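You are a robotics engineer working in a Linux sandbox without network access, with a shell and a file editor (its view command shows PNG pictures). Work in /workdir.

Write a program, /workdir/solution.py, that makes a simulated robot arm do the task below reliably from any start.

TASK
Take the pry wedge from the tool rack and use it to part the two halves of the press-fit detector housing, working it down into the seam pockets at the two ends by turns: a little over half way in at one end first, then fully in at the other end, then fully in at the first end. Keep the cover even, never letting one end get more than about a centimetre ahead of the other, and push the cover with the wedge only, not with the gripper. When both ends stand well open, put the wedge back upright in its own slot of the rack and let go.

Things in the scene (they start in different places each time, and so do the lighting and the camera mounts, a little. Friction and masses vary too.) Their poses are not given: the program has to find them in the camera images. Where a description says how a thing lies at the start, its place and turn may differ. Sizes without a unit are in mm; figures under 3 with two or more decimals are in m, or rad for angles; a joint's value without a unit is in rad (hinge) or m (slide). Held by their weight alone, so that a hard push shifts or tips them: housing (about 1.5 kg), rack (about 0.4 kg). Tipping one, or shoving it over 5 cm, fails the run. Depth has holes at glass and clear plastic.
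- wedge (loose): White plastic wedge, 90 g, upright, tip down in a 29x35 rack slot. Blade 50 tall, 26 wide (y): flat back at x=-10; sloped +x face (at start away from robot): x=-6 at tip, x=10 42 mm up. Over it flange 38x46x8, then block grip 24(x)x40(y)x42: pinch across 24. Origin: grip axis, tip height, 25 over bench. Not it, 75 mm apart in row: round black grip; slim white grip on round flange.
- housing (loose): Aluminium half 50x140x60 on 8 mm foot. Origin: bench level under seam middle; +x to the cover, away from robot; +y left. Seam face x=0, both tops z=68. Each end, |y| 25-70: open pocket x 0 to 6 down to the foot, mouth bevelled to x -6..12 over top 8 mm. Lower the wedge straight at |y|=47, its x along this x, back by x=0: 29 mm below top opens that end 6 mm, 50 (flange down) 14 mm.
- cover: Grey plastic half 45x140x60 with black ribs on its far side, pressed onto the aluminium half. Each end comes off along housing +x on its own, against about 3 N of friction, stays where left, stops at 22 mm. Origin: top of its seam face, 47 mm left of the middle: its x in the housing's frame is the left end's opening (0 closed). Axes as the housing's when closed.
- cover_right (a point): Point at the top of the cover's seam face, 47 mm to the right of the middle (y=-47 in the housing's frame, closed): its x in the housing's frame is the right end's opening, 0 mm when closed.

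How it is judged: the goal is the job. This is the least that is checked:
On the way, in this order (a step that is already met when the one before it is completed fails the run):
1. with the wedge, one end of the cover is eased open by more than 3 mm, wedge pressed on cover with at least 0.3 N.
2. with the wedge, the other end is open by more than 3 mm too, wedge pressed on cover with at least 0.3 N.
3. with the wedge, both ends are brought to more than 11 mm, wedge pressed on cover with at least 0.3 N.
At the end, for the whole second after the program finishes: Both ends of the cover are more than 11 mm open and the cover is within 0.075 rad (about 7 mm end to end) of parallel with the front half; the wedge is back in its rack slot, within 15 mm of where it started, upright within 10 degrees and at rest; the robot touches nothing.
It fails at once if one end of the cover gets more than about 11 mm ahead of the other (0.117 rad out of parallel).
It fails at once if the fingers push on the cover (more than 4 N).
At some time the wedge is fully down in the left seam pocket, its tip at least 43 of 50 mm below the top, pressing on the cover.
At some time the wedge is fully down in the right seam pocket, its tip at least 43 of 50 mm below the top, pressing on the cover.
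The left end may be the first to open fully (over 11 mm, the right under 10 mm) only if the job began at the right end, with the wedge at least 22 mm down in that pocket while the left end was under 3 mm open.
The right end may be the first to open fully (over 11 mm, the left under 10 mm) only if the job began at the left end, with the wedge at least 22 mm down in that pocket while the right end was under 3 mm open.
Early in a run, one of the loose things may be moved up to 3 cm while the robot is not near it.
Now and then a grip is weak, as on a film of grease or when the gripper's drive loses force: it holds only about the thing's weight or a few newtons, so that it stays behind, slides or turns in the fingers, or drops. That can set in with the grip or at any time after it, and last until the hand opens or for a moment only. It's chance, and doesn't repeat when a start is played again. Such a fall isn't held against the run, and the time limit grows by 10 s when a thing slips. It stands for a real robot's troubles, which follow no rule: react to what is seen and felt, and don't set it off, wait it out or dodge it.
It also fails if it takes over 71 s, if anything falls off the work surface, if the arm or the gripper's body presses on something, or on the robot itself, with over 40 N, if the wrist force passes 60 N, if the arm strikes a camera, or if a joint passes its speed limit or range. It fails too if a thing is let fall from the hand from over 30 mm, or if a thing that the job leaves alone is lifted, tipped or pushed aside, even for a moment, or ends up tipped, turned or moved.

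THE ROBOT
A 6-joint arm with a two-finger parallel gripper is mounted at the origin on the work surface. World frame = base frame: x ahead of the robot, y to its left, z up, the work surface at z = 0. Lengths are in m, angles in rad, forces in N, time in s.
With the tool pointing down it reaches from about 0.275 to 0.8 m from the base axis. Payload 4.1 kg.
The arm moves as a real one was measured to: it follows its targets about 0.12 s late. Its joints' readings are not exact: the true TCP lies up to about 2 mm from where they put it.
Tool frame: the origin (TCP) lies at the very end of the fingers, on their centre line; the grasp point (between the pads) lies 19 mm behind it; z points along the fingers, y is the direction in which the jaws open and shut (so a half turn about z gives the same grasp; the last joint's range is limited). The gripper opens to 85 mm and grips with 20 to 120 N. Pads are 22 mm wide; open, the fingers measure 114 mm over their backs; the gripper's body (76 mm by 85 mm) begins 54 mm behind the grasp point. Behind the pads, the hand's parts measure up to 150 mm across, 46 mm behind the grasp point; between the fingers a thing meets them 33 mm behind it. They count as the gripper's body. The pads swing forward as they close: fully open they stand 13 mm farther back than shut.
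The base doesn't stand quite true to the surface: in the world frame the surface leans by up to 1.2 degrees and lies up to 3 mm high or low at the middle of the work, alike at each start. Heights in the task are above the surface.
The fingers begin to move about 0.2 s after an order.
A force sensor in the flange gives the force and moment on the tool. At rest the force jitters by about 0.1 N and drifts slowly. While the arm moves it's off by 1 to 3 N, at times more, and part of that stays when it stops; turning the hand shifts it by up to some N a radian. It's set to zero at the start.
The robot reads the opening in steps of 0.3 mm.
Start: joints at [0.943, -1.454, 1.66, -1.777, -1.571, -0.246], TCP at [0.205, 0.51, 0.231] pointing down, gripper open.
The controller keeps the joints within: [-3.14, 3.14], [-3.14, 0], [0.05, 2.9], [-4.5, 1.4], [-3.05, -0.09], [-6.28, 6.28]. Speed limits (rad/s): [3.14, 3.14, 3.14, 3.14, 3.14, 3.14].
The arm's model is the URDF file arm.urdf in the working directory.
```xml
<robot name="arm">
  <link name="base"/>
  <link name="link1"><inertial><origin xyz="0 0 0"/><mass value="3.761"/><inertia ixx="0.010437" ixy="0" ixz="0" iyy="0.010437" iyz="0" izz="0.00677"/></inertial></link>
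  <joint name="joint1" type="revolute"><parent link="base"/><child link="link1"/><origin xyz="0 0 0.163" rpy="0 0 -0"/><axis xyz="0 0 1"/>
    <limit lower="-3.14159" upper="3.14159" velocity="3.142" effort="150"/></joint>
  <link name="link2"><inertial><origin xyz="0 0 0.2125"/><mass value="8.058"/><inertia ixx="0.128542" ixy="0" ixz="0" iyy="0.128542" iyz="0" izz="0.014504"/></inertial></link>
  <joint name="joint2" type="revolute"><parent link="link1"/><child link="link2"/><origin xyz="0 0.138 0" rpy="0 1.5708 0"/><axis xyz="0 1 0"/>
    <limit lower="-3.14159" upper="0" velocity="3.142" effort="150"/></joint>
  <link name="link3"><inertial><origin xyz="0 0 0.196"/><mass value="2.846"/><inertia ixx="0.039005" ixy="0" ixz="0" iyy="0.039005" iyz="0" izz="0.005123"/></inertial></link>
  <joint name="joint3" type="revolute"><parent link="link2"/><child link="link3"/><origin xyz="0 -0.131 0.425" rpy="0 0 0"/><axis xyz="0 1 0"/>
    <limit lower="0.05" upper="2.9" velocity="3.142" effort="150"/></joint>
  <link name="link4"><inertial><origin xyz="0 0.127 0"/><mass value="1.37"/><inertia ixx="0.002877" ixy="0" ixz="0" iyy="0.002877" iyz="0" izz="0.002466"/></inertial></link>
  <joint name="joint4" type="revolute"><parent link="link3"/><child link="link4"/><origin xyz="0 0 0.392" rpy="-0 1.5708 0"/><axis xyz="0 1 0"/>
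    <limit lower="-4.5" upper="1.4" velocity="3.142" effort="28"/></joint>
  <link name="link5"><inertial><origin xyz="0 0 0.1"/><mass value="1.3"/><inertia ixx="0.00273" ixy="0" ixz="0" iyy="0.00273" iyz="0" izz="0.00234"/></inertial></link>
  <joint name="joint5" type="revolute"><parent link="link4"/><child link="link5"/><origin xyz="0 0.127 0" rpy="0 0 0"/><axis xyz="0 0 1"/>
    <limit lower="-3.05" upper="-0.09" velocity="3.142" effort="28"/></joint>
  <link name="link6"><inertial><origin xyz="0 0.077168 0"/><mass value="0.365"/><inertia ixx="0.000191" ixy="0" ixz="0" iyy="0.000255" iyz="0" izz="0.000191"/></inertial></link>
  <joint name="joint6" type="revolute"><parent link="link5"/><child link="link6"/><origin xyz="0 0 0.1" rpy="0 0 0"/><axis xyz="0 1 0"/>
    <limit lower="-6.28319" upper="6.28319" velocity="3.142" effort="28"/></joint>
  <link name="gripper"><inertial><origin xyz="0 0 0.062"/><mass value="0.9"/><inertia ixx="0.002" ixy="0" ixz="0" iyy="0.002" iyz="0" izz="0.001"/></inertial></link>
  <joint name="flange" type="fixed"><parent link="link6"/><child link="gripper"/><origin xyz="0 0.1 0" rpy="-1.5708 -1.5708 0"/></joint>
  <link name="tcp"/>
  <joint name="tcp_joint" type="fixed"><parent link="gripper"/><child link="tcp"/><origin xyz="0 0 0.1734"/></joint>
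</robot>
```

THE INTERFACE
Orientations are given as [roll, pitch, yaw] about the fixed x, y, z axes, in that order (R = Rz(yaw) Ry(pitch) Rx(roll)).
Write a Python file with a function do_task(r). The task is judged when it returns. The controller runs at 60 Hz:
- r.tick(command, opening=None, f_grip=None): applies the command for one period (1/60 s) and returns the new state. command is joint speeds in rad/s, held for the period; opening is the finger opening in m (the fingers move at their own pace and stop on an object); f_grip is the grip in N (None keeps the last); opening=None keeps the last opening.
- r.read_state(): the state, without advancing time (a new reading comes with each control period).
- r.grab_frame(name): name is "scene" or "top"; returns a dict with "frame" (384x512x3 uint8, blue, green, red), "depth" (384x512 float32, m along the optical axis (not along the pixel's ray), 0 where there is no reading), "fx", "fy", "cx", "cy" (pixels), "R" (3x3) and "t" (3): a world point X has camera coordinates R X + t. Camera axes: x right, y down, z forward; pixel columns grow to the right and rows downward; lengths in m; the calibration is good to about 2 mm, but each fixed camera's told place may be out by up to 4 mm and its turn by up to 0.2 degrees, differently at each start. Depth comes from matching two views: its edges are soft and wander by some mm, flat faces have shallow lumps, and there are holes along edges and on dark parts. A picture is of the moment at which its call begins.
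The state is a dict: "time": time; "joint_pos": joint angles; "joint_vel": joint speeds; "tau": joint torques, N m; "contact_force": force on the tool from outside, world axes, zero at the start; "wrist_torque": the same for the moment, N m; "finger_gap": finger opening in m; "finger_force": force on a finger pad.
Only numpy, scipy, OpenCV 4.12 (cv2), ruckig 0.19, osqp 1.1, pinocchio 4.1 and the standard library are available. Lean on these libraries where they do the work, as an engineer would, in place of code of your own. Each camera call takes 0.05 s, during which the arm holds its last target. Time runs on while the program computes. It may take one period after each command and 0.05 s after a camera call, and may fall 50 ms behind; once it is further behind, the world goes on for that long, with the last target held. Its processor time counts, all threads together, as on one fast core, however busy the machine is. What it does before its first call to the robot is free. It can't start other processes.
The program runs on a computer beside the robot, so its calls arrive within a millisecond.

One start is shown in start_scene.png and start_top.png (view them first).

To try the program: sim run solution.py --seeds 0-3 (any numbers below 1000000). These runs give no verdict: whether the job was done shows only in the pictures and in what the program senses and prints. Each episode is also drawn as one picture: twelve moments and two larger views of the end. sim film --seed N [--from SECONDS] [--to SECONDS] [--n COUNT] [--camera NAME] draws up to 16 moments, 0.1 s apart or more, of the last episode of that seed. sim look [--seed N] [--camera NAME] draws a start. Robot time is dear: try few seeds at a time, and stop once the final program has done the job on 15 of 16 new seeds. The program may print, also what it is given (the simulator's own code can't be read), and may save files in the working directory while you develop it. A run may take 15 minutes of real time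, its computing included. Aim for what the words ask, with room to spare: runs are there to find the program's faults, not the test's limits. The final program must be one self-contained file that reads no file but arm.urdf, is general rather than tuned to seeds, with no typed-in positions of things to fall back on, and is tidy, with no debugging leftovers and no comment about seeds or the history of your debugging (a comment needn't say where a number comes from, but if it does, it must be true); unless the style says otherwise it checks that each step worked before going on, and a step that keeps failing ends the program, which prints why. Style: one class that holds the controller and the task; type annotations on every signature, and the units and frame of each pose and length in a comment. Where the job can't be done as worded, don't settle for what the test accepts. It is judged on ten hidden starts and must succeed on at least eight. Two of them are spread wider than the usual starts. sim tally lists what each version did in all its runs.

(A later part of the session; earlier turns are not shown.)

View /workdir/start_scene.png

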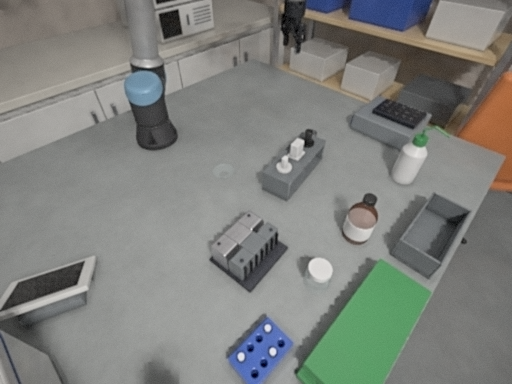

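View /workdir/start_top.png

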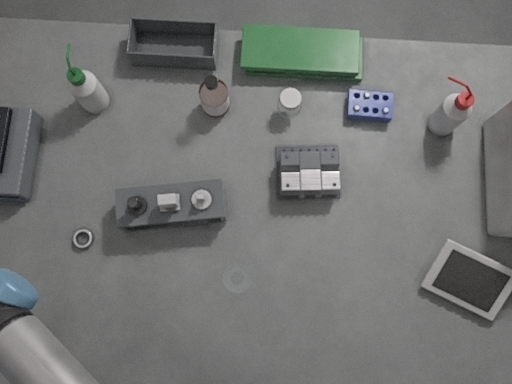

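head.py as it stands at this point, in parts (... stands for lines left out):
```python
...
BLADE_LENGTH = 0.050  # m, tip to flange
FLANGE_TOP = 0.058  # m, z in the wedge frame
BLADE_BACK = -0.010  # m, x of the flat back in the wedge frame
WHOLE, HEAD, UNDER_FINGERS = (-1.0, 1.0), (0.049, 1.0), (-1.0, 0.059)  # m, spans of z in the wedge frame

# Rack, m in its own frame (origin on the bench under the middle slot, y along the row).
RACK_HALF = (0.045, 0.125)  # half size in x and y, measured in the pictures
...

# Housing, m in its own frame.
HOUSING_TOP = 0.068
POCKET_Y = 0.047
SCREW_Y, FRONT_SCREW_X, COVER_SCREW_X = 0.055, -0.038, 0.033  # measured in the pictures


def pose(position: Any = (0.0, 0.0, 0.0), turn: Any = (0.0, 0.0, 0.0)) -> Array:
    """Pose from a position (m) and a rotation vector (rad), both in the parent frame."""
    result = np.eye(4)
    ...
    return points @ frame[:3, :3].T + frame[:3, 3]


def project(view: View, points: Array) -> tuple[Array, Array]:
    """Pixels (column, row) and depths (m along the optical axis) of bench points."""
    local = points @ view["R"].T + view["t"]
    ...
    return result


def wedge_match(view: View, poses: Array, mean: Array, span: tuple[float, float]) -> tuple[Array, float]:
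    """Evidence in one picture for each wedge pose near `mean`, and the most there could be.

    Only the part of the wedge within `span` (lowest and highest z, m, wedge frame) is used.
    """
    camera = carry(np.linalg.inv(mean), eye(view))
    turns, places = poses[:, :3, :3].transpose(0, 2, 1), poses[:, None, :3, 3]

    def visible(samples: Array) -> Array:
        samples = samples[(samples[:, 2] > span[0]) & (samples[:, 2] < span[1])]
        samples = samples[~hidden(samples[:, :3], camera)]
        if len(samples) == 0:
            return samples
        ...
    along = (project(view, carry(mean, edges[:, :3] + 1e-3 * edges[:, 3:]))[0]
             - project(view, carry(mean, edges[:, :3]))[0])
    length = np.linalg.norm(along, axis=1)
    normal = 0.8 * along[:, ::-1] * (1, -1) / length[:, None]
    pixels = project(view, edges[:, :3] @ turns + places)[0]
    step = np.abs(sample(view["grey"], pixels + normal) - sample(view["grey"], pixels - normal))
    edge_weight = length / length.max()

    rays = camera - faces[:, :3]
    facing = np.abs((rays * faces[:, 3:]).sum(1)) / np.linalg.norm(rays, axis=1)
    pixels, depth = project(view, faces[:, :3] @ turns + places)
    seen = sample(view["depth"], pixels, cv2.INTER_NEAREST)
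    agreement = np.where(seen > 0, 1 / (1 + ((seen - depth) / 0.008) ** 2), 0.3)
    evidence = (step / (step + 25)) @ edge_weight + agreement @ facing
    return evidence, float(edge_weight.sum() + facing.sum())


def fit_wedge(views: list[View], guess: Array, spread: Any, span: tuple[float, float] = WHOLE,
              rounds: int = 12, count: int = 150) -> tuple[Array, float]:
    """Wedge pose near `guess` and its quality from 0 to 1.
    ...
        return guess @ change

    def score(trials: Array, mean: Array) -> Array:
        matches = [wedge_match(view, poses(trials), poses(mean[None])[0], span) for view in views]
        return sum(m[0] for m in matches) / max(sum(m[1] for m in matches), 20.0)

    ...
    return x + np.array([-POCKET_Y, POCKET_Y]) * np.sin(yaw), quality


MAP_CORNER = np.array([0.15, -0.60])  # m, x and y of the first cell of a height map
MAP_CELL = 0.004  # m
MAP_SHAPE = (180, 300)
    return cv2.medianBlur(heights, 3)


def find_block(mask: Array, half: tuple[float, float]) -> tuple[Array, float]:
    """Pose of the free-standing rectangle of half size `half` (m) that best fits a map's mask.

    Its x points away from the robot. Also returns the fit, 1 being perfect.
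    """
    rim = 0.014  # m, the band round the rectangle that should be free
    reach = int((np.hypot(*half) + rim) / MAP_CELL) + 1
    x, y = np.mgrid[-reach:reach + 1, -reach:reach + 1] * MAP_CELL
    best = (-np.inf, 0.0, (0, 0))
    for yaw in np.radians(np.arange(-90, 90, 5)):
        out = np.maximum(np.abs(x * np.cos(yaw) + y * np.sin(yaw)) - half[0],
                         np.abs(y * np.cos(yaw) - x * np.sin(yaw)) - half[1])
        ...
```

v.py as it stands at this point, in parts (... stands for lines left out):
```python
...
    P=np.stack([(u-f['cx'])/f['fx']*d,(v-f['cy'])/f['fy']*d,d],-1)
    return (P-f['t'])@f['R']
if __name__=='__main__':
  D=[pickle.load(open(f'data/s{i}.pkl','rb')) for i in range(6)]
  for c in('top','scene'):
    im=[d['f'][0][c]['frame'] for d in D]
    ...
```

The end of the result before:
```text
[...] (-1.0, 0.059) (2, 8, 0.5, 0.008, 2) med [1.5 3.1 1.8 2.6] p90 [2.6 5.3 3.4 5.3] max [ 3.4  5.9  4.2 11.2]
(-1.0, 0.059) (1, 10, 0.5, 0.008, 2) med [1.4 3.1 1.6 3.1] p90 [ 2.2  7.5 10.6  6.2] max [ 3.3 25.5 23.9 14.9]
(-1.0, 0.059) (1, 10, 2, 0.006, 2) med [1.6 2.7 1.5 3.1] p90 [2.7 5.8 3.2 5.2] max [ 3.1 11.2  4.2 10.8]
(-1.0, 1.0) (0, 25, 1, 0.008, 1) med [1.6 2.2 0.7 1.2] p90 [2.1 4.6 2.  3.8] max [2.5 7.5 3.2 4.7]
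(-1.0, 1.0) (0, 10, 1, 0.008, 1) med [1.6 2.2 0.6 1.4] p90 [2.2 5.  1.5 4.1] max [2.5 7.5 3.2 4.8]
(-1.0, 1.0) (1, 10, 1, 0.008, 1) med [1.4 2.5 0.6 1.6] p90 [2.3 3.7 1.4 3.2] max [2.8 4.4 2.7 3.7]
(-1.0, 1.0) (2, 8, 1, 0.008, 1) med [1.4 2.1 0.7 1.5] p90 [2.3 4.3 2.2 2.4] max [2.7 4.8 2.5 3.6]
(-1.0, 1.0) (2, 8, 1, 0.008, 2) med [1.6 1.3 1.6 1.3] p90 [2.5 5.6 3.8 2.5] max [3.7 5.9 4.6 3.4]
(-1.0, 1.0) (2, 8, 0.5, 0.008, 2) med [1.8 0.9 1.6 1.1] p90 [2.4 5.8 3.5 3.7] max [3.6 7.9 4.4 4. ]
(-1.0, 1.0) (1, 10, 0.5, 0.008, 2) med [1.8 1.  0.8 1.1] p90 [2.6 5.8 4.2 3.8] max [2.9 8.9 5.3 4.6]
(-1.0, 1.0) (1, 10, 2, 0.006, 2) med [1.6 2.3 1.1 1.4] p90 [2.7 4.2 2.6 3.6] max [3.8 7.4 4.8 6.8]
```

```bash
cd /workdir; python3 - <<'E'
s=open('head.py').read()
old=s[s.index("    normal = 0.8 * along"):s.index("    rays = camera - faces")]
s=s.replace(old,'''    along *= 0.8 / length[:, None]
    pixels = project(view, edges[:, :3] @ turns + places)[0]
    across, lengthwise = (np.abs(sample(view["grey"], pixels + step) - sample(view["grey"], pixels - step))
                          for step in (along[:, ::-1] * (1, -1), along))
    edge_weight = length / length.max()

''')
s=s.replace("(step / (step + 25)) @ edge_weight","(across / (across + 2 * lengthwise + 10)) @ edge_weight")
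s=s.replace("WHOLE, HEAD, UNDER_FINGERS = (-1.0, 1.0), (0.049, 1.0), (-1.0, 0.059)  # m, spans of z in the wedge frame\n","")
s=s.replace("span: tuple[float, float] = WHOLE,","above: float = -np.inf,").replace("span: tuple[float, float])","above: float)").replace("[0], span) for","[0], above) for")
s=s.replace("Only the part of the wedge within `span` (lowest and highest z, m, wedge frame) is used.","Only the part of the wedge with z > `above` (m, wedge frame) is used.")
s=s.replace('''samples[(samples[:, 2] > span[0]) & (samples[:, 2] < span[1])]
        samples = samples[~hidden(samples[:, :3], camera)]''','''samples[(samples[:, 2] > above) & ~hidden(samples[:, :3], camera)]''')
old=s[s.index("MAP_CORNER = "):s.index("def find_block")]
s=s.replace(old,'''MAP_CORNER = np.array([0.10, -0.60])  # m, x and y of the first cell of a height map
MAP_CELL = 0.004  # m
MAP_SHAPE = (200, 300)
MAP_POINTS = np.dstack([*(MAP_CORNER[:, None, None] + np.indices(MAP_SHAPE) * MAP_CELL), np.zeros(MAP_SHAPE)])
UNSEEN = -1.0  # height map value where the camera has no reading


def map_cells(points: Array) -> tuple[Array, Array]:
    """Row and column of the map cell under each point (m); the border cell for points off the map."""
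    cells = np.rint((points[..., :2] - MAP_CORNER) / MAP_CELL).astype(int)
    return cells[..., 0].clip(0, MAP_SHAPE[0] - 1), cells[..., 1].clip(0, MAP_SHAPE[1] - 1)


def height_map(view: View) -> Array:
    """Height (m) of what the camera sees over each cell of the bench."""
    points = cloud(view)
    heights = np.full(MAP_SHAPE, UNSEEN, np.float32)
    np.maximum.at(heights, map_cells(points), points[:, 2].astype(np.float32))
    heights[[0, -1]] = heights[:, [0, -1]] = UNSEEN
    return cv2.medianBlur(heights, 3)


def widen(heights: Array, radius: float) -> Array:
    """Height map with everything in it grown sideways by `radius` (m)."""
    size = 2 * round(radius / MAP_CELL) + 1
    return cv2.dilate(heights, cv2.getStructuringElement(cv2.MORPH_ELLIPSE, (size, size)))


def within(frame: Array, points: Array, half: Any) -> Array:
    """Which points lie over the rectangle of half size `half` (m, x and y) about a level frame."""
    return (np.abs((points - frame[:3, 3]) @ frame[:3, :2]) < half).all(-1)


''')
s=s.replace("def find_block(mask: Array, half: tuple[float, float]) -> tuple[Array, float]:","def find_block(mask: Array, half: tuple[float, float], yaws: Array) -> tuple[Array, float]:")
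s=s.replace("    Its x points away from the robot. Also returns the fit, 1 being perfect.","    Tries each of `yaws` (rad). Also returns the fit, 1 being perfect.")
s=s.replace("for yaw in np.radians(np.arange(-90, 90, 5)):","for yaw in yaws:")
s=s.replace('''POCKET_Y = 0.047
''','''HOUSING_HALF = (0.0475, 0.070)  # half size of the closed block in x and y
POCKET_Y = 0.047
''')
s=s.replace('''def pose(position''','''# The job.
LEFT, RIGHT = 0, 1
HALF_DEPTH = 0.030  # m, tip below the housing's top in the first stroke
HALF_OPEN = 0.0060  # m, least opening after that stroke
FULL_OPEN = 0.0123  # m, least opening after a full stroke
MOST_AHEAD = 0.010  # m, most that one end may lead the other
OPENING_RATE = 16 / 42  # opening gained per depth
TRIES = 4

# The hand.
GRIP_FORCE = 80.0  # N
PAD_BACK = 0.019  # m, grasp point behind the TCP
GRASP_Z = 0.084  # m, grasp point in the wedge frame
FINGER_ROOM = 0.030  # m, opening beyond the pinched width
CARRY_ROOM = 0.036  # m, under the tip: about as far as the wedge can slide before it is lost


def pose(position''',1)
s=s.replace('''def project(view''','''def raised(frame: Array, height: float) -> Array:
    """A pose moved up by `height` (m)."""
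    return pose(UP * height) @ frame


def turn_between(start: Array, goal: Array) -> Array:
    """Rotation vector (rad, parent frame) that turns one pose to another."""
    return pin.log3(goal[:3, :3] @ start[:3, :3].T)


def blend(start: Array, goal: Array, share: float) -> Array:
    """The pose a share of the way along the straight move between two poses."""
    result = pose(turn=share * turn_between(start, goal)) @ start
    result[:3, 3] = start[:3, 3] + share * (goal[:3, 3] - start[:3, 3])
    return result


def yaw_of(frame: Array) -> float:
    """Heading (rad) of a pose's x axis."""
    return float(np.arctan2(frame[1, 0], frame[0, 0]))


def project(view''',1)
s+='''
def has_moved(then: View, now: View, frame: Array, half: Any, top: float) -> bool:
    """Whether the camera now sees past where the top of a block was.

    The block has the level pose `frame`, half size `half` (m) and height `top` (m).
    """
    points = cloud(then)
    points = points[(np.abs(points[:, 2] - top) < 0.006) & within(frame, points, np.add(half, 0.005))]
    if len(points) == 0:
        return False
    pixels, depth = project(then, points[None])
    return bool(np.mean(sample(now["depth"], pixels, cv2.INTER_NEAREST) > depth + 0.020) > 0.02)


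def about_middle(wedge: Array, turn: Any) -> Array:
    """A wedge pose turned about the wedge's middle by a rotation vector (rad, wedge frame)."""
    return wedge @ pose(WEDGE_MIDDLE, turn) @ pose(-WEDGE_MIDDLE)


def settled(wedge: Array, floor: float) -> Array:
    """The wedge laid on a level `floor` (height, m) on the side that is nearest to facing down."""
    sides = ConvexHull(WEDGE["corners"]).equations[:, :3]
    down = -wedge[2, :3]
    side = sides[np.argmax(sides @ down)]
    axis = np.cross(side, down)
    wedge = about_middle(wedge, axis / np.sinc(np.arccos(min(side @ down, 1.0)) / np.pi))
    return raised(wedge, floor - carry(wedge, WEDGE["corners"])[:, 2].min())


def grasp_pose(across: int, lean: float = 0.0, back: float = 0.0, flip: bool = False) -> Array:
    """TCP pose in the wedge frame for a pinch across the wedge's x (0) or y (1).

    The hand leans by `lean` (rad) from the wedge's axis, about the line between the pads, and the
    grasp point lies `back` (m) off that axis towards the hand. `flip` swaps the fingers.
    """
    frame = pose((0, 0, GRASP_Z), UP * np.pi / 2 * (1 - across)) @ pose(turn=(np.pi, 0, 0))
    frame = frame @ pose((-np.sign(lean) * back, 0, 0), (0, lean, 0))
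    return frame @ pose((0, 0, PAD_BACK), UP * np.pi * flip)


def hand_points(opening: float) -> Array:
    """Points on the outside of the hand (m, tool frame) at an opening (m)."""
    inner = opening / 2
    layers = ((0.0, 0.011, inner, inner + 0.010), (-0.019, 0.011, inner, inner + 0.015),
              (-0.038, 0.013, inner, inner + 0.020), (-0.065, 0.020, 0.030, 0.075),
              (-0.073, 0.038, 0.0, 0.043), (-0.120, 0.038, 0.0, 0.043), (-0.170, 0.040, 0.0, 0.043))
    return np.array([(sx * x, sy * y, z) for z, x, near, far in layers
                     for y in (near, far) for sx in (-1, 0, 1) for sy in (-1, 1)])


'''
open('head.py','w').write(s)
E
cat > body.py <<'E'
class HousingOpener:
    """Controller and task. A step that goes wrong raises RuntimeError and is tried again."""

    def __init__(self, robot: Any) -> None:
        self.robot = robot
        self.model = pin.buildModelFromUrdf("arm.urdf")
        self.data = self.model.createData()
        self.tcp_frame = self.model.getFrameId("tcp")
        self.state = robot.read_state()
        self.joints = np.array(self.state["joint_pos"], float)  # rad, as commanded
        self.force = np.zeros(3)  # N, smoothed, world axes
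        self.bench = np.eye(4)  # bench frame in the world
        self.camera_bench: dict[str, Array] = {}  # bench frame in the world, as each camera reckons it
        self.tcp = self.forward(self.joints)  # as commanded

        self.clutter = np.zeros(MAP_SHAPE, np.float32)  # m, heights of the things to leave alone
        self.rack, self.housing = np.eye(4), np.eye(4)
        self.rack_view: View = {}  # scene pictures from when each was last located
        self.housing_view: View = {}
        self.slot = np.eye(4)  # pose of the wedge in its own slot, rack frame
        self.wedge = np.eye(4)  # where the wedge was last known to be
        self.in_slot = True
        self.grasp: Optional[Array] = None  # TCP pose in the wedge frame while the wedge is held
        self.grasp_width = 0.0  # m
        self.grasp_sound = False  # held from straight above, and not found to have slipped
        self.openings: Optional[Array] = None  # m, left and right end; None until seen afresh
        self.seam = 0.001  # m, housing frame: x at which the wedge's back meets the seam face
        self.driven = [0.0, 0.0]  # m, depth that the tip has been driven to at each end

    # ---------------------------------------------------------------- arm

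    def forward(self, joints: Array) -> Array:
        """TCP pose at the joint angles (rad)."""
        pin.framesForwardKinematics(self.model, self.data, joints)
        return np.linalg.inv(self.bench) @ self.data.oMf[self.tcp_frame].homogeneous

    def inverse(self, tcp: Array, joints: Array) -> Optional[Array]:
        """Joint angles (rad) near `joints` for a TCP pose; None if out of reach or of range."""
        goal = pin.SE3(self.bench @ tcp)
        for _ in range(10):
            pin.framesForwardKinematics(self.model, self.data, joints)
            error = pin.log6(self.data.oMf[self.tcp_frame].actInv(goal)).vector
            if np.abs(error).max() < 1e-6:
                room = np.minimum(joints - self.model.lowerPositionLimit, self.model.upperPositionLimit - joints)
                return joints if room.min() > 0.08 else None
            jacobian = pin.computeFrameJacobian(self.model, self.data, joints, self.tcp_frame)
            joints = joints + np.linalg.solve(jacobian, error).clip(-0.5, 0.5)
        return None

    def joint_path(self, goal: Array, joints: Array, steps: int = 8) -> Optional[Array]:
        """Joint angles (rad) along the straight move from `joints` to a TCP pose, if there is one."""
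        start, path = self.forward(joints), [joints]
        for share in np.arange(1, steps + 1) / steps:
            joints = self.inverse(blend(start, goal, share), joints)
            if joints is None or np.abs(joints - path[-1]).max() > 0.8:
                return None
            path.append(joints)
        return np.array(path)

    def arm_points(self, joints: Array) -> Array:
        """Points (m) along the middle of the arm, from the shoulder to the gripper's body."""
        tcp = self.forward(joints)
        chain = [self.data.oMi[2].translation, self.data.oMi[2].act(np.array([0.0, 0.0, 0.425]))]
        chain += [self.data.oMi[joint].translation for joint in range(3, 7)]
        chain = np.vstack([carry(np.linalg.inv(self.bench), np.array(chain)), carry(tcp, -0.06 * UP)])
        return np.concatenate([np.linspace(a, b, 8) for a, b in zip(chain, chain[1:])])

    def command(self, tcp: Array, opening: Optional[float] = None) -> None:
        """Send one period's command towards a TCP pose, and notice if the wedge has left the hand."""
        joints = self.inverse(tcp, self.joints)
        if joints is None:
            raise RuntimeError("a pose is out of reach")
        speeds = ((joints - self.joints) / DT).clip(-2.6, 2.6)
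        self.state = self.robot.tick(speeds, opening=opening, f_grip=GRIP_FORCE)
        self.joints, self.tcp = self.joints + speeds * DT, tcp
        self.force += 0.4 * (np.array(self.state["contact_force"]) - self.force)
        if self.grasp is not None:
            if self.state["finger_gap"] > self.grasp_width - 0.006:
                self.wedge = self.tcp @ np.linalg.inv(self.grasp)
            else:
                self.grasp = None

    def pause(self, seconds: float) -> Array:
        """Hold still; returns the force (N, world axes) at the end."""
        forces = []
        for _ in range(round(seconds / DT)):
            self.command(self.tcp)
            forces.append(self.state["contact_force"])
        return np.mean(forces[-5:], axis=0)

    def move(self, goal: Array, speed: float = 0.5, most_force: float = 25.0) -> None:
        """Move the TCP straight to a pose at up to `speed` (m/s); stop if it meets `most_force` (N)."""
        start, holding = self.tcp, self.grasp is not None
        path = self.joint_path(goal, self.joints)
        if path is None:
            raise RuntimeError("a pose is out of reach")
        length = max(np.linalg.norm(goal[:3, 3] - start[:3, 3]),
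                     0.2 * np.linalg.norm(turn_between(start, goal)), 1e-4)
        joint_rate = np.abs(np.diff(path, axis=0)).max() * (len(path) - 1) / length
        limits, profile = ruckig.InputParameter(1), ruckig.Trajectory(1)
        limits.target_position = [length]
        limits.max_velocity = [min(speed, 2.0 / max(joint_rate, 1e-6))]
        limits.max_acceleration, limits.max_jerk = [1.2 if holding else 1.8], [12.0]
        ruckig.Ruckig(1).calculate(limits, profile)
        rest = self.force.copy()
        for time in np.arange(DT, profile.duration + DT, DT):
            self.command(blend(start, goal, profile.at_time(min(time, profile.duration))[0][0] / length))
            if np.linalg.norm(self.force) > max(most_force, np.linalg.norm(rest) + 5):
                self.command(self.forward(np.array(self.state["joint_pos"])))
                self.grasp_sound = False
                raise RuntimeError("the hand met something on its way")
        if holding:
            self.require_wedge()

    def underhang(self, tcp: Array) -> float:
        """How far (m) the hand and what it holds reach below the TCP at a pose."""
        points = carry(tcp, hand_points(0.05))
        if self.grasp is not None:
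            points = np.r_[points, carry(tcp @ np.linalg.inv(self.grasp), WEDGE["corners"])]
        return float(tcp[2, 3] - points[:, 2].min())

    def travel_height(self, goal: Array, obstacles: Array) -> float:
        """TCP height (m) at which the way to a pose is clear."""
        cells = map_cells(np.linspace(self.tcp[:3, 3], goal[:3, 3], 60))
        ground = max(obstacles[cells].max(), HOUSING_TOP)
        return float(ground + CARRY_ROOM + max(self.underhang(blend(self.tcp, goal, share))
                                               for share in (0.0, 0.5, 1.0)))

    def travel_obstacles(self) -> Array:
        """Height map (m) that the lowest point under the TCP has to clear."""
        obstacles = self.obstacles()
        if self.grasp is None:
            obstacles[map_cells(carry(self.wedge, WEDGE["corners"]))] = 0.135
        return np.maximum(widen(obstacles, 0.036), widen(obstacles, 0.09) - 0.08)

    def travel(self, goal: Array) -> None:
        """Rise and cross to over a TCP pose, ending at it if it is high enough, else above it."""
        height = self.travel_height(goal, self.travel_obstacles())
        if height > self.tcp[2, 3] + 0.003:
            self.move(raised(self.tcp, height - self.tcp[2, 3]), 0.25)
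        self.move(raised(goal, max(height - goal[2, 3], 0.0)), 0.6 if self.grasp is None else 0.45)

    def set_fingers(self, opening: float) -> None:
        """Order an opening (m) and wait until the fingers have come to rest."""
        self.command(self.tcp, opening)
        self.pause(0.3)
        for _ in range(15):
            gap = self.state["finger_gap"]
            self.pause(0.1)
            if abs(self.state["finger_gap"] - gap) < 0.0005:
                break

    def feel_down(self, distance: float, speed: Callable[[float], float], touch: float,
                  give: Optional[Array] = None) -> tuple[bool, Array]:
        """Lower the wedge by up to `distance` (m) until it meets `touch` (N) from below.

        `speed` (m/s) depends on the height of the wedge's origin (m). The hand yields to force along
        the direction `give`, and slows down while it does. Returns whether the wedge met something,
        and its pose at that moment.
        """
        rest, end = self.pause(0.2), self.tcp[2, 3] - distance
        self.require_wedge()
        at_end = 0.0
        while at_end < 0.25:
            force = self.force - rest
            if force[2] > touch:
                actual = self.forward(np.array(self.state["joint_pos"]))
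                self.move(raised(actual, 0.0003), most_force=np.inf)
                return True, actual @ np.linalg.inv(self.grasp)
            velocity = -UP * min(speed(self.wedge[2, 3]), (self.tcp[2, 3] - end) / DT)
            if give is not None:
                side = float(force @ give)
                velocity = (velocity * np.clip(1 - (abs(side) - 1.2) / 2, 0.15, 1)
                            + give * np.clip(0.0008 * side, -0.005, 0.005))
            self.command(pose(velocity * DT) @ self.tcp)
            self.require_wedge()
            at_end += DT * (self.tcp[2, 3] - end < 1e-5)
        return False, self.wedge

    # ---------------------------------------------------------------- seeing

    def views(self) -> tuple[View, View]:
        """Top and scene pictures, taken once the arm has caught up."""
        self.pause(0.15)
        top, scene = (make_view(self.robot.grab_frame(name), self.camera_bench[name]) for name in CAMERAS)
        return top, scene

    def obstacles(self) -> Array:
        """Height map (m) of everything but the wedge."""
        heights = self.clutter.copy()
        reach = 0.052 + (0.018 if max(self.driven) > 0 else 0.0)  # m, to the cover's ribs
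        block = self.housing @ pose(((reach - 0.060) / 2, 0, 0))
        heights[within(self.housing @ pose((0.010, 0, 0)), MAP_POINTS, (0.068, 0.076))] = 0.008
        heights[within(block, MAP_POINTS, ((reach + 0.060) / 2, HOUSING_HALF[1]))] = HOUSING_TOP
        heights[within(self.rack, MAP_POINTS, RACK_HALF)] = RACK_TOP
        for y in (-SLOT_PITCH, 0.0, SLOT_PITCH):
            if abs(y - self.slot[1, 3]) > SLOT_PITCH / 2:
                away = np.linalg.norm(MAP_POINTS - carry(self.rack, np.array([0, y, 0])), axis=-1)
                heights[away < 0.025], heights[away < 0.013] = 0.083, 0.126
        return heights

    def survey(self) -> None:
        """Find the bench, the rack, the wedge and the housing, and reconcile the two cameras."""
        pictures = {name: self.robot.grab_frame(name) for name in CAMERAS}
        planes = {name: fit_plane(make_view(picture, np.eye(4))) for name, picture in pictures.items()}
        self.camera_bench = {name: plane_pose(plane) for name, plane in planes.items()}
        self.bench = plane_pose(np.mean(list(planes.values()), axis=0))
        self.tcp = self.forward(self.joints)
        top, scene = (make_view(pictures[name], self.camera_bench[name]) for name in CAMERAS)
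        heights = height_map(top)
        away = np.radians(np.arange(-87, 90, 6))
        rack = self.rack_in(top, heights, away)
        wedge, quality = max((fit_wedge([top], rack @ pose((0, y, RACK_TOP - BLADE_LENGTH)), SLOT_DOUBT,
                                        BLADE_LENGTH, 8, 80) for y in (-SLOT_PITCH, 0.0, SLOT_PITCH)),
                             key=lambda fit: fit[1])
        if quality < WEDGE_SEEN:
            raise RuntimeError("no wedge is to be seen in the rack")
        self.slot = np.linalg.inv(rack) @ wedge
        self.slot = pose((*self.slot[:2, 3], RACK_TOP - BLADE_LENGTH), UP * yaw_of(self.slot) / 2)

        other, quality = fit_wedge([scene], wedge, (0.005, 0.005, 2e-4, 1e-3, 1e-3, 0.005), BLADE_LENGTH)
        offset = (other[:3, 3] - wedge[:3, 3]) * (0.5, 0.5, 0) * (quality > WEDGE_SEEN)
        self.camera_bench["top"] = self.camera_bench["top"] @ pose(-offset)
        self.camera_bench["scene"] = self.camera_bench["scene"] @ pose(offset)
        top, scene = (make_view(pictures[name], self.camera_bench[name]) for name in CAMERAS)
        heights = height_map(top)
        self.rack, self.rack_view = pose(offset) @ rack, scene
        self.wedge = self.rack @ self.slot
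        self.housing, self.housing_view = self.housing_in(top, heights, away), scene

        heights[heights == UNSEEN] = 0.02  # clear things have no depth
        heights[(heights > 0.28) | (heights < 0.007)] = 0.0  # the arm, and the bench itself
        heights[within(self.rack, MAP_POINTS, np.add(RACK_HALF, 0.03))] = 0.0
        heights[within(self.housing, MAP_POINTS, np.add(HOUSING_HALF, 0.035))] = 0.0
        self.clutter = heights

    @staticmethod
    def rack_in(top: View, heights: Array, yaws: Array) -> Array:
        """Pose of the rack in the top picture and its height map, heading near one of `yaws` (rad)."""
        guess, fit = find_block((heights > 0.060) & (heights < 0.140), RACK_HALF, yaws)
        if fit < 0.65:
            raise RuntimeError("the rack is not to be seen")
        return fit_rack(top, guess)

    @staticmethod
    def housing_in(top: View, heights: Array, yaws: Array) -> Array:
        """Pose of the closed housing, found as in `rack_in`."""
        guess, fit = find_block((heights > 0.055) & (heights < 0.090), HOUSING_HALF, yaws)
        housing, contrast = max((fit_housing(top, guess @ pose(turn=UP * yaw) @ pose((0.0025, 0, 0)))
                                 for yaw in (0.0, np.pi)), key=lambda found: found[1])
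        if fit < 0.6 or contrast < MARKS_SEEN:
            raise RuntimeError("the housing is not to be seen")
        return housing

    def look_at(self, frame: Array, half: Any) -> tuple[View, View]:
        """Take the arm out of the top camera's view of a rectangle, and return both pictures.

        The rectangle has the level pose `frame` and the half size `half` (m).
        """
        camera = eye(self.camera_top)
        area = carry(frame, np.array([(x * half[0], y * half[1], HOUSING_TOP)
                                      for x in (-1, 0, 1) for y in (-1, -0.5, 0, 0.5, 1)]))
        rays = (area - camera) / np.linalg.norm(area - camera, axis=1)[:, None]
        obstacles = self.travel_obstacles()

        def clear(joints: Array) -> bool:
            arm = self.arm_points(joints) - camera
            return bool(((arm ** 2).sum(1)[:, None] - (arm @ rays.T) ** 2).min() > 0.068 ** 2)

        if not clear(self.joints):
            upright = pose(turn=np.cross(self.tcp[:3, 2], -UP)
                           / np.sinc(np.arccos(min(-self.tcp[2, 2], 1.0)) / np.pi)) @ self.tcp
            spots = np.mgrid[0.25:0.66:0.04, -0.44:0.45:0.04].reshape(2, -1).T
            spots = spots[np.linalg.norm(spots, axis=1) > 0.33]
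            cost = (np.linalg.norm(spots - self.tcp[:2, 3], axis=1) + np.linalg.norm(spots - frame[:2, 3], axis=1)
                    + 3 * obstacles[map_cells(spots)])
            for spot in spots[np.argsort(cost)]:
                upright[:2, 3] = spot
                upright[2, 3] = max(self.travel_height(upright, obstacles), 0.17)
                path = self.joint_path(upright, self.joints, 4)
                if path is not None and clear(path[-1]):
                    break
            else:
                raise RuntimeError("the arm can't get out of the top camera's view")
            self.travel(upright)
        return self.views()

    def locate_rack(self) -> None:
        """Find the rack again."""
        top, scene = self.look_at(self.rack, np.add(RACK_HALF, 0.03))
        self.rack = self.rack_in(top, height_map(top), yaw_of(self.rack) + np.radians(np.arange(-24, 25, 6)))
        self.rack_view = scene
        if self.in_slot:
            self.wedge = self.rack @ self.slot

    def inspect(self) -> None:
        """Find the housing again, measure how far its ends are open, and check the hold."""
        untouched = max(self.driven) == 0
        top, scene = self.look_at(self.housing @ pose((0.006, 0, 0)), (0.08, 0.09) if untouched else (0.052, 0.068))
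        housing, contrast = fit_housing(top, self.housing)
        if contrast < MARKS_SEEN or (untouched and has_moved(self.housing_view, scene, self.housing,
                                                             HOUSING_HALF, HOUSING_TOP)):
            housing = self.housing_in(top, height_map(top), yaw_of(self.housing) + np.radians(np.arange(-24, 25, 6)))
        self.housing, self.housing_view = housing, scene
        openings, contrast = fit_cover(top, housing)
        if contrast < COVER_SEEN:
            raise RuntimeError("the cover is not to be seen")
        self.openings = openings
        print(f"{self.state['time']:.1f} s: ends open by {1000 * openings[LEFT]:.1f} mm (left) "
              f"and {1000 * openings[RIGHT]:.1f} mm (right)")
        self.check_hold(scene)

    def check_hold(self, scene: View) -> None:
        """See whether the held wedge has slid or turned in the fingers, and take that in."""
        if self.grasp is None:
            return
        across_x = self.grasp_width < 0.03
        doubt = (0.001, 0.005, 0.012, 0.2, 0.005, 0.005) if across_x else (0.005, 0.001, 0.012, 0.005, 0.2, 0.005)
        _, as_assumed = fit_wedge([scene], self.wedge, (0.0015, 0.0015, 0.001, 0.005, 0.005, 0.005), rounds=4)
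        wedge, quality = fit_wedge([scene], self.wedge, doubt, count=250)
        if quality > as_assumed + 0.04 and np.linalg.norm(wedge[:3, 3] - self.wedge[:3, 3]) > 0.007:
            print(f"{self.state['time']:.1f} s: the wedge has slipped in the fingers")
            self.wedge, self.grasp, self.grasp_sound = wedge, np.linalg.inv(wedge) @ self.tcp, False

    def locate_wedge(self) -> None:
        """Find the wedge, standing or lying, around where it was last known to be."""
        near = pose((*carry(self.wedge, WEDGE_MIDDLE)[:2], 0))
        for reach in (0.07, 0.16):
            top, scene = self.look_at(near, (reach, reach))
            heights, ground = height_map(top), widen(self.obstacles(), 0.008)
            loose = ((heights > ground + 0.008) & (heights < 0.165)
                     & within(near, MAP_POINTS, (reach + 0.15, reach + 0.15))).astype(np.uint8)
            labels, count = ndimage.label(cv2.morphologyEx(loose, cv2.MORPH_OPEN, np.ones((3, 3))))
            sizes = np.bincount(labels.ravel())[1:]
            fits = [self.wedge_at(top, scene, labels == label + 1, ground)
                    for label in np.argsort(-sizes)[:2] if sizes[label] > 25]
            wedge, quality = max(fits, key=lambda fit: fit[1], default=(self.wedge, 0.0))
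            if quality > WEDGE_SEEN:
                home = np.linalg.inv(self.rack @ self.slot) @ wedge
                self.in_slot = bool(np.linalg.norm(carry(home, WEDGE_MIDDLE) - WEDGE_MIDDLE) < 0.010
                                    and home[2, 2] > np.cos(0.12))
                self.wedge = wedge
                return
        raise RuntimeError("the wedge is not to be seen")

    def wedge_at(self, top: View, scene: View, patch: Array, ground: Array) -> tuple[Array, float]:
        """Pose and quality of a wedge fitted to a patch of the map standing over `ground` (m)."""
        points = cloud(top)
        points = points[patch[map_cells(points)] & (points[:, 2] > ground[map_cells(points)] + 0.008)
                        & (points[:, 2] < 0.165)]
        centre = points.mean(0)
        standing = pose((*centre[:2], np.percentile(points[:, 2], 80) - 0.100), UP * yaw_of(self.wedge))
        guesses = [standing] if standing[2, 3] > 0.005 else []
        axis = np.linalg.svd(points - centre, full_matrices=False)[2][0]
        level = np.cross(UP, axis) / np.linalg.norm(np.cross(UP, axis))
        for end in (axis, -axis):
            lying = np.eye(4)
            lying[:3, :3] = np.c_[level, np.cross(end, level), end]
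            lying[:3, 3] = centre - 0.010 * UP - 0.058 * end
            guesses += [about_middle(lying, UP * roll) for roll in np.arange(4) * np.pi / 2]

        def worth(fit: tuple[Array, float]) -> float:
            local = carry(np.linalg.inv(fit[0]), points)
            away = np.min([(local @ planes[:, :3].T + planes[:, 3]).max(1) for planes in WEDGE["planes"]], axis=0)
            sunk = max(-carry(fit[0], WEDGE["corners"])[:, 2].min() - 0.004, 0.0)
            return fit[1] - 0.3 * np.mean(away > 0.007) - 10 * sunk

        views = [top, scene]
        fits = [fit_wedge(views, guess, (0.004, 0.004, 0.005, 0.15, 0.15, 0.15), rounds=6, count=80)
                for guess in guesses]
        fits = [fit_wedge(views, fit[0], (0.002, 0.002, 0.002, 0.05, 0.05, 0.08))
                for fit in sorted(fits, key=worth)[-3:]]
        best = max(fits, key=worth)
        wedge = best[0]
        for floor in (0.0, HOUSING_TOP, RACK_TOP):
            flat = settled(wedge, floor)
            if np.abs(carry(flat, WEDGE["corners"]) - carry(wedge, WEDGE["corners"])).max() < 0.007:
                return flat, worth(best)
        return wedge, worth(best)

    # ---------------------------------------------------------------- handling the wedge

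    def require_wedge(self) -> None:
        """Raise if the wedge is no longer in the hand."""
        if self.grasp is None:
            raise RuntimeError("the wedge has left the hand")

    def fits(self, tcp: Array, opening: float, obstacles: Array) -> bool:
        """Whether the arm can come to a TCP pose with an opening (m), clear of a height map (m)."""
        hand = carry(tcp, hand_points(opening))
        if (hand[:, 2] < obstacles[map_cells(hand)] + 0.003).any():
            return False
        above = self.joint_path(raised(tcp, 0.12), self.joints)
        path = None if above is None else self.joint_path(tcp, above[-1], 3)
        if path is None:
            return False
        arm = self.arm_points(path[-1])
        wrist, upper_arm = arm[-24:-4], arm[:8]
        ground = widen(obstacles, 0.05)[map_cells(wrist)]
        return bool((wrist[:, 2] > ground + 0.06).all() and np.linalg.norm(wrist[:, :2], axis=1).min() > 0.22
                    and np.linalg.norm(wrist[:, None] - upper_arm, axis=-1).min() > 0.15)

    def choose_grasp(self) -> tuple[Array, float, float]:
        """The most upright grasp that there is room for: its pose, pinched width (m) and lean (rad)."""
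        obstacles = widen(self.obstacles(), 0.004)
        for lean in np.radians((0, 20, 35, 45, 70, 90, 110)):
            for across, width in enumerate((0.024, 0.040)):
                if abs(self.wedge[2, across]) > 0.6:
                    continue
                for back in (0.0, 0.004, 0.008, 0.011) if lean else (0.0,):
                    grasps = [grasp_pose(across, sign * lean, back, flip) for sign in (1, -1) for flip in (0, 1)]
                    for grasp in sorted(grasps, key=lambda g: np.linalg.norm(turn_between(self.tcp, self.wedge @ g))):
                        tcp = self.wedge @ grasp
                        if tcp[2, 2] < -0.4 and self.fits(tcp, width + FINGER_ROOM, obstacles):
                            return grasp, width, float(lean)
        raise RuntimeError("there is no room to grasp the wedge")

    def pick(self) -> float:
        """Grasp the wedge where it is known to be; returns the hand's lean (rad) from its axis."""
        grasp, width, lean = self.choose_grasp()
        before = self.wedge @ grasp @ pose(-0.05 * UP)
        self.command(self.tcp, width + FINGER_ROOM)
        self.travel(before)
        if self.in_slot and has_moved(self.rack_view, self.views()[1], self.rack, RACK_HALF, RACK_TOP):
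            self.locate_rack()
            return self.pick()
        if lean:
            self.move(before, 0.2)
        self.move(self.wedge @ grasp @ pose(-0.012 * UP), 0.15, 12.0)
        self.move(self.wedge @ grasp, 0.04, 12.0)
        self.set_fingers(0.0)
        if abs(self.state["finger_gap"] - width) > 0.004:
            raise RuntimeError("the fingers did not close on the wedge's grip")
        self.grasp, self.grasp_width, self.in_slot = grasp, width, False
        self.grasp_sound = lean == 0 and width < 0.03 and self.wedge[2, 2] > np.cos(0.3)
        return lean

    def let_go(self) -> None:
        """Open the hand and draw it back along the fingers."""
        self.grasp = None
        self.set_fingers(max(self.grasp_width, self.state["finger_gap"]) + FINGER_ROOM)
        self.move(self.tcp @ pose(-0.05 * UP), 0.2)

    def lay_down(self) -> None:
        """Lay the held wedge on a free part of the bench, its grip towards the robot's side."""
        crowded = widen(self.obstacles(), 0.07)
        obstacles = widen(self.obstacles(), 0.004)
        across = int(self.grasp_width > 0.03)
        spots = np.mgrid[0.30:0.62:0.03, -0.36:0.37:0.03, 0:1].reshape(3, -1).T
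        spots = spots[crowded[map_cells(spots)] == 0]
        side = np.sign(self.grasp[1 - across, 2])  # the wedge's side that faces away from the hand
        down = side * np.eye(3)[1 - across]
        lying = settled(pose(turn=np.cross(down, -UP) * np.pi / 2), 0.0)
        leanings = [grasp_pose(across, sign * np.radians(35), 0.011) for sign in (1, -1)]
        regrasp = min(leanings, key=lambda grasp: (lying @ grasp)[2, 2])
        for spot in sorted(spots, key=lambda p: np.linalg.norm(p[:2] - self.tcp[:2, 3])):
            for heading in np.arctan2(spot[1], spot[0]) + np.radians((-135, 135, -90, 90, 180)):
                wedge = pose(turn=UP * (heading - np.arctan2(lying[1, 2], lying[0, 2]))) @ lying
                wedge[:2, 3] += (spot - carry(wedge, WEDGE_MIDDLE))[:2]
                if (self.fits(raised(wedge @ self.grasp, 0.01), self.grasp_width + FINGER_ROOM, obstacles)
                        and any(self.fits(wedge @ regrasp @ pose(turn=UP * turn), self.grasp_width + FINGER_ROOM,
                                          obstacles) for turn in (0, np.pi))):
                    self.travel(wedge @ self.grasp)
                    self.move(raised(wedge @ self.grasp, 0.015), 0.2)
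                    self.feel_down(0.025, lambda _: 0.015, 3.0)
                    self.let_go()
                    return
        raise RuntimeError("there is no room to lay the wedge down")

    def rack_wedge(self) -> None:
        """Put the held wedge into its slot, down on its flange, and let go."""
        if has_moved(self.rack_view, self.views()[1], self.rack, RACK_HALF, RACK_TOP):
            self.locate_rack()
        self.require_wedge()
        home = self.rack @ self.slot
        self.travel(raised(home, BLADE_LENGTH + 0.02) @ self.grasp)
        for x, y in ((0, 0), (0, 0.005), (0, -0.005), (0.006, 0), (0.003, 0.009), (0.003, -0.009)):
            self.move(raised(home @ pose((x, y, 0)), BLADE_LENGTH + 0.02) @ self.grasp, 0.15)
            touched, wedge = self.feel_down(
                BLADE_LENGTH + 0.035, lambda z: 0.015 if abs(z - RACK_TOP) < 0.004 or z < home[2, 3] + 0.006 else 0.04,
                3.0, self.rack[:3, 0])
            if touched and wedge[2, 3] < home[2, 3] + 0.025:
                self.let_go()
                return
            self.move(raised(self.tcp, RACK_TOP + 0.02 - self.wedge[2, 3]), 0.15)
        raise RuntimeError("the wedge does not go into its slot")

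    def take_wedge(self, sound: bool = True) -> None:
        """Get the wedge into the hand, fit to go into the rack or, if `sound`, fit for prying."""
        for _ in range(4):
            if self.grasp is not None:
                if self.grasp_sound or not sound:
                    return
                self.rack_wedge()
            if not self.in_slot:
                self.openings = None
                self.command(self.tcp, 0.055)
                self.locate_wedge()
                if self.in_slot and not sound:
                    return
            lean = self.pick()
            if lean > np.radians(36 if self.grasp_width < 0.03 else 46):
                self.lay_down()
        raise RuntimeError("the wedge can't be got into a good grasp")

    # ---------------------------------------------------------------- the job

    def over_pocket(self, end: int, x: float, depth: float) -> Array:
        """TCP pose with the wedge's back at `x` (m, housing frame) and its tip `depth` (m) below the top."""
        self.require_wedge()
        y = POCKET_Y if end == LEFT else -POCKET_Y
        return self.housing @ pose((x - BLADE_BACK, y, HOUSING_TOP - depth)) @ self.grasp

    def gauge_tip(self, end: int) -> None:
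        """Touch the top of the aluminium half with the tip, to learn how far the tip hangs."""
        self.move(self.over_pocket(end, -0.022, -0.025), 0.2)
        touched, wedge = self.feel_down(0.040, lambda z: 0.03 if z > HOUSING_TOP + 0.005 else 0.01, 2.5)
        error = wedge[2, 3] - HOUSING_TOP
        self.move(raised(self.tcp, 0.008), 0.1)
        if not touched:
            self.openings = None
            raise RuntimeError("the tip did not find the top of the housing")
        self.grasp = pose(UP * error) @ self.grasp
        if abs(error) > 0.006:
            self.grasp_sound = False
            raise RuntimeError("the wedge has slid in the fingers")

    def stroke(self, end: int, depth: float) -> None:
        """Drive the wedge into a pocket, to `depth` (m) or to its flange, its back on the seam face."""
        full = depth >= BLADE_LENGTH
        self.travel(self.over_pocket(end, self.seam if full else -0.022, -0.025))
        if max(self.driven) == 0 and has_moved(self.housing_view, self.views()[1], self.housing,
                                               HOUSING_HALF, HOUSING_TOP):
            self.openings = None
            raise RuntimeError("the housing has been moved")
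        if not full:
            self.gauge_tip(end)
        start = -0.025 if full else -0.008
        self.move(self.over_pocket(end, self.seam + 0.0005, start), 0.2)
        self.openings = None

        def speed(height: float) -> float:
            down = HOUSING_TOP - height
            return 0.03 if down < -0.002 else 0.012 if down < 0.009 else 0.02 if down < 0.046 else 0.008

        touched, wedge = self.feel_down(depth - start + 0.012 * full, speed, 9.0, self.housing[:3, 0])
        reached = HOUSING_TOP - wedge[2, 3]
        arrived = touched and reached > BLADE_LENGTH - 0.006 if full else not touched
        if arrived:
            self.driven[end] = depth
            self.seam = (np.linalg.inv(self.housing) @ wedge)[0, 3] + BLADE_BACK
        if full and arrived and reached > BLADE_LENGTH + 0.004:
            print(f"{self.state['time']:.1f} s: the wedge has slid in the fingers; gripping it afresh")
            self.regrip(raised(wedge, reached - BLADE_LENGTH))
        self.move(raised(self.tcp, HOUSING_TOP + CARRY_ROOM - self.wedge[2, 3]), 0.12, 40.0)
        if not arrived:
            self.grasp_sound = self.grasp_sound and reached < 0.010 and reached > -0.004
            raise RuntimeError(f"the wedge stopped {1000 * reached:.0f} mm into the pocket")

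    def regrip(self, wedge: Array) -> None:
        """Open and close the hand again on the wedge, which stands on its flange at pose `wedge`."""
        self.grasp = None
        self.set_fingers(self.grasp_width + 0.012)
        grasp = min((grasp_pose(0, flip=flip) for flip in (False, True)),
                    key=lambda g: np.linalg.norm(turn_between(self.tcp, wedge @ g)))
        self.move(wedge @ grasp, 0.05)
        self.set_fingers(0.0)
        self.grasp = grasp
        self.pause(DT)
        self.require_wedge()

    def pry(self, end: int, depth: float, opening: float) -> None:
        """Work one end with the tip `depth` (m) down, and check that it is open by `opening` (m)."""
        for _ in range(3):
            self.take_wedge()
            if self.openings is None:
                self.inspect()
            short = opening - self.openings[end]
            if self.driven[end] >= depth and short <= 0:
                return
            self.take_wedge()
            if self.openings is not None:
                again = self.driven[end] >= depth
                self.stroke(end, depth + again * min((short + 0.001) / OPENING_RATE, 0.005) * (depth < BLADE_LENGTH))
        raise RuntimeError("the end does not open far enough")

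    def put_back(self) -> None:
        """Return the wedge to its slot and check that it stands there."""
        self.take_wedge(sound=False)
        if self.grasp is not None:
            self.rack_wedge()
            self.locate_wedge()
        if not self.in_slot:
            raise RuntimeError("the wedge does not stand in its slot")

    def run(self) -> None:
        """Do the steps in turn, trying each a few times."""
        steps: list[tuple[str, Callable[[], None]]] = [
            ("survey the bench", self.survey),
            ("ease the left end", lambda: self.pry(LEFT, HALF_DEPTH, HALF_OPEN)),
            ("open the right end", lambda: self.pry(RIGHT, BLADE_LENGTH, FULL_OPEN)),
            ("open the left end", lambda: self.pry(LEFT, BLADE_LENGTH, FULL_OPEN)),
            ("put the wedge back", self.put_back)]
        for name, step in steps:
            for _ in range(TRIES):
                try:
                    step()
                    break
                except RuntimeError as trouble:
                    print(f"{self.state['time']:.1f} s: {name}: {trouble}")
            else:
                print(f"Giving up: could not {name}.")
                return
        print(f"{self.state['time']:.1f} s: both ends are open and the wedge is back in its slot.")


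def do_task(r: Any) -> None:
    """Entry point; `r` is the robot."""
    HousingOpener(r).run()
E
python3 - <<'E'
s=open('head.py').read()
s=s.replace('''# The job.''','''# Seeing.
CAMERAS = ("top", "scene")
WEDGE_SEEN, MARKS_SEEN, COVER_SEEN = 0.45, 0.42, 0.2  # least quality of a fit that is believed
SLOT_DOUBT = (0.002, 0.002, 2e-4, 1e-3, 1e-3, 0.03)  # m and rad, of the wedge's pose in a slot

# The job.''')
open('head.py','w').write(s)
s=open('body.py').read()
s=s.replace("camera = eye(self.camera_top)","camera = self.top_camera")
s=s.replace("        self.tcp = self.forward(self.joints)  # as commanded\n","        self.top_camera = np.zeros(3)  # m\n        self.tcp = self.forward(self.joints)  # as commanded\n")
s=s.replace("        self.rack, self.rack_view = pose(offset)","        self.top_camera = eye(top)\n        self.rack, self.rack_view = pose(offset)")
open('body.py','w').write(s)
E
cat > devtail.py <<'E'


import pickle as _p, os as _o, traceback as _tb
class Dev(HousingOpener):
    def __init__(s,r):
        super().__init__(r);s.log=[];s.pics=[];s.notes=[];s.hook=None
    def command(s,tcp,opening=None):
        if s.hook: opening=s.hook(s,opening)
        super().command(tcp,opening);s.log.append((s.state,tcp,s.grasp))
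    def views(s):
        v=super().views();s.pics.append((s.state['time'],v,s.tcp.copy(),s.wedge.copy(),s.grasp,s.housing.copy(),s.rack.copy()));return v
    def feel_down(s,*a,**k):
        o=super().feel_down(*a,**k);print('   feel %.1f'%s.state['time'],o[0],np.round((np.linalg.inv(s.housing) @ o[1])[:3,3]*1e3,1));return o
    def locate_wedge(s):
        super().locate_wedge();print('   wedge %.1f'%s.state['time'],np.round(s.wedge[:3,3]*1e3),'up',np.round(s.wedge[2,:3],2),'inslot',s.in_slot,np.round((np.linalg.inv(s.rack@s.slot)@s.wedge)[:3,3]*1e3,1))
    def choose_grasp(s):
        o=super().choose_grasp();print('   grasp %.1f'%s.state['time'],o[1],round(np.degrees(o[2])));return o
    def locate_rack(s):
        a=s.rack;super().locate_rack();print('   rack relocated',np.round((s.rack-a)[:2,3]*1e3,1))
def do_task(r):
    a=Dev(r)
    if 'make_hook' in globals():a.hook=make_hook()
    try:a.run()
    finally:
        ff=[(round(l[0]['time'],1),round(l[0]['finger_force'])) for l in a.log[::12] if l[2] is not None and l[0]['finger_force']<60]
        if ff:print('   low grip',ff[:12])
        n='data/run_%03d.pkl'%len([f for f in _o.listdir('data') if f.startswith('run_')])
        n=n[:-4]+'_%d.pkl'%(a.rack[0,3]*1e4);print('  ',n)
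        _p.dump({k:v for k,v in a.__dict__.items() if k not in('robot','model','data','hook')},open(n,'wb'))
E
cat > mk.sh <<'E'
cat head.py body.py > solution.py; cat solution.py devtail.py > dev.py
E
sh mk.sh; cat > off.py <<'E'
import pickle,time,glob,sys
import solution as S, numpy as np
np.set_printoptions(precision=3,suppress=True)
class Fake:
    def __init__(s,d):s.d=d;s.q=np.array(d['s']['joint_pos']);s.t=0;s.i=0
    def read_state(s):return dict(s.d['s'],time=s.t,joint_pos=s.q)
    def grab_frame(s,n):s.i+=1;return s.d['f'][(s.i//3)%3][n]
    def tick(s,v,opening=None,f_grip=None):s.q=s.q+v/60;s.t+=1/60;return dict(s.read_state(),finger_gap=.023)
fw=S.fit_wedge
def w(*a,**k):o=fw(*a,**k);print('   q',round(o[1],2),end='');return o
S.fit_wedge=w
for i in range(6):
    a=S.HousingOpener(Fake(pickle.load(open(f'data/s{i}.pkl','rb'))));t=time.process_time();a.survey();print(time.process_time()-t,a.slot[:3,3],a.housing[:3,3],S.yaw_of(a.housing))
    t=time.process_time();a.take_wedge();print(time.process_time()-t,a.state['time']);t=time.process_time();a.inspect();print(time.process_time()-t,a.tcp[:3,3])
    a.travel(a.over_pocket(0,0,-.025));a.driven=[.03,0];t=time.process_time();a.inspect();print(time.process_time()-t,a.tcp[:3,3]-a.housing[:3,3])
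E
OMP_NUM_THREADS=1 python3 off.py
```

```text
   q 0.4   q 0.37   q 0.67   q 0.650.43542153900000014 [-0.003  0.075  0.025] [0.524 0.081 0.   ] -0.23713468036554047
0.06499822499999985 3.5333333333333257
3.7 s: ends open by 0.1 mm (left) and -0.3 mm (right)
   q 0.6   q 0.610.1285412990000001 [ 0.668 -0.147  0.09 ]
6.5 s: ends open by 0.1 mm (left) and -0.5 mm (right)
   q 0.07   q 0.090.15404488800000005 [-0.114  0.119  0.17 ]
   q 0.37   q 0.61   q 0.37   q 0.570.39547058300000004 [-0.002 -0.001  0.025] [ 0.459 -0.11   0.   ] 0.21930858853145785
0.05921180299999995 2.8499999999999948
3.0 s: ends open by -0.7 mm (left) and 0.1 mm (right)
   q 0.55   q 0.550.11671947500000002 [0.448 0.293 0.09 ]
6.2 s: ends open by -0.7 mm (left) and 0.1 mm (right)
   q 0.13   q 0.150.15419649800000013 [-0.129 -0.09   0.17 ]
   q 0.41   q 0.39   q 0.69   q 0.630.37209716199999976 [0.    0.074 0.025] [0.612 0.141 0.   ] -0.20083459750726435
0.06102133299999979 3.3166666666666598
4.8 s: ends open by 0.8 mm (left) and 0.4 mm (right)
   q 0.09   q 0.154.8 s: the wedge has slipped in the fingers
0.14910509900000024 [ 0.49  -0.04   0.176]
7.6 s: ends open by 0.8 mm (left) and 0.4 mm (right)
   q 0.11   q 0.197.6 s: the wedge has slipped in the fingers
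0.14462653600000008 [-0.162  0.099  0.2  ]
   q 0.41   q 0.61   q 0.38   q 0.60.3902500689999999 [-0.001 -0.     0.025] [ 0.468 -0.096  0.   ] 0.042612909179832875
0.06151472400000024 3.0333333333333274
4.6 s: ends open by 0.5 mm (left) and -0.0 mm (right)
   q 0.05   q 0.070.1595269909999999 [0.45  0.2   0.176]
6.7 s: ends open by 0.4 mm (left) and -0.1 mm (right)
   q 0.05   q 0.16.7 s: the wedge has slipped in the fingers
0.15365925899999988 [-0.098 -0.104  0.17 ]
   q 0.4   q 0.36   q 0.63   q 0.60.3721320030000004 [-0.001  0.076  0.025] [0.594 0.258 0.   ] -0.2094051970895453
0.06152211400000063 3.4166666666666594
3.6 s: ends open by 0.0 mm (left) and -0.1 mm (right)
   q 0.57   q 0.560.10899912300000025 [ 0.517 -0.147  0.09 ]
6.8 s: ends open by 0.0 mm (left) and -0.0 mm (right)
   q 0.06   q 0.080.15161350799999962 [-0.184  0.022  0.17 ]
   q 0.67   q 0.37   q 0.33   q 0.530.3736728039999999 [-0.    -0.074  0.025] [ 0.617 -0.175  0.   ] -0.10837052692082227
0.05743305200000037 2.916666666666661
3.1 s: ends open by 0.8 mm (left) and 0.4 mm (right)
   q 0.51   q 0.510.11414301399999971 [0.533 0.23  0.09 ]
6.1 s: ends open by 0.7 mm (left) and 0.9 mm (right)
   q 0.06   q 0.080.13382215199999958 [-0.007 -0.145  0.17 ]
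```

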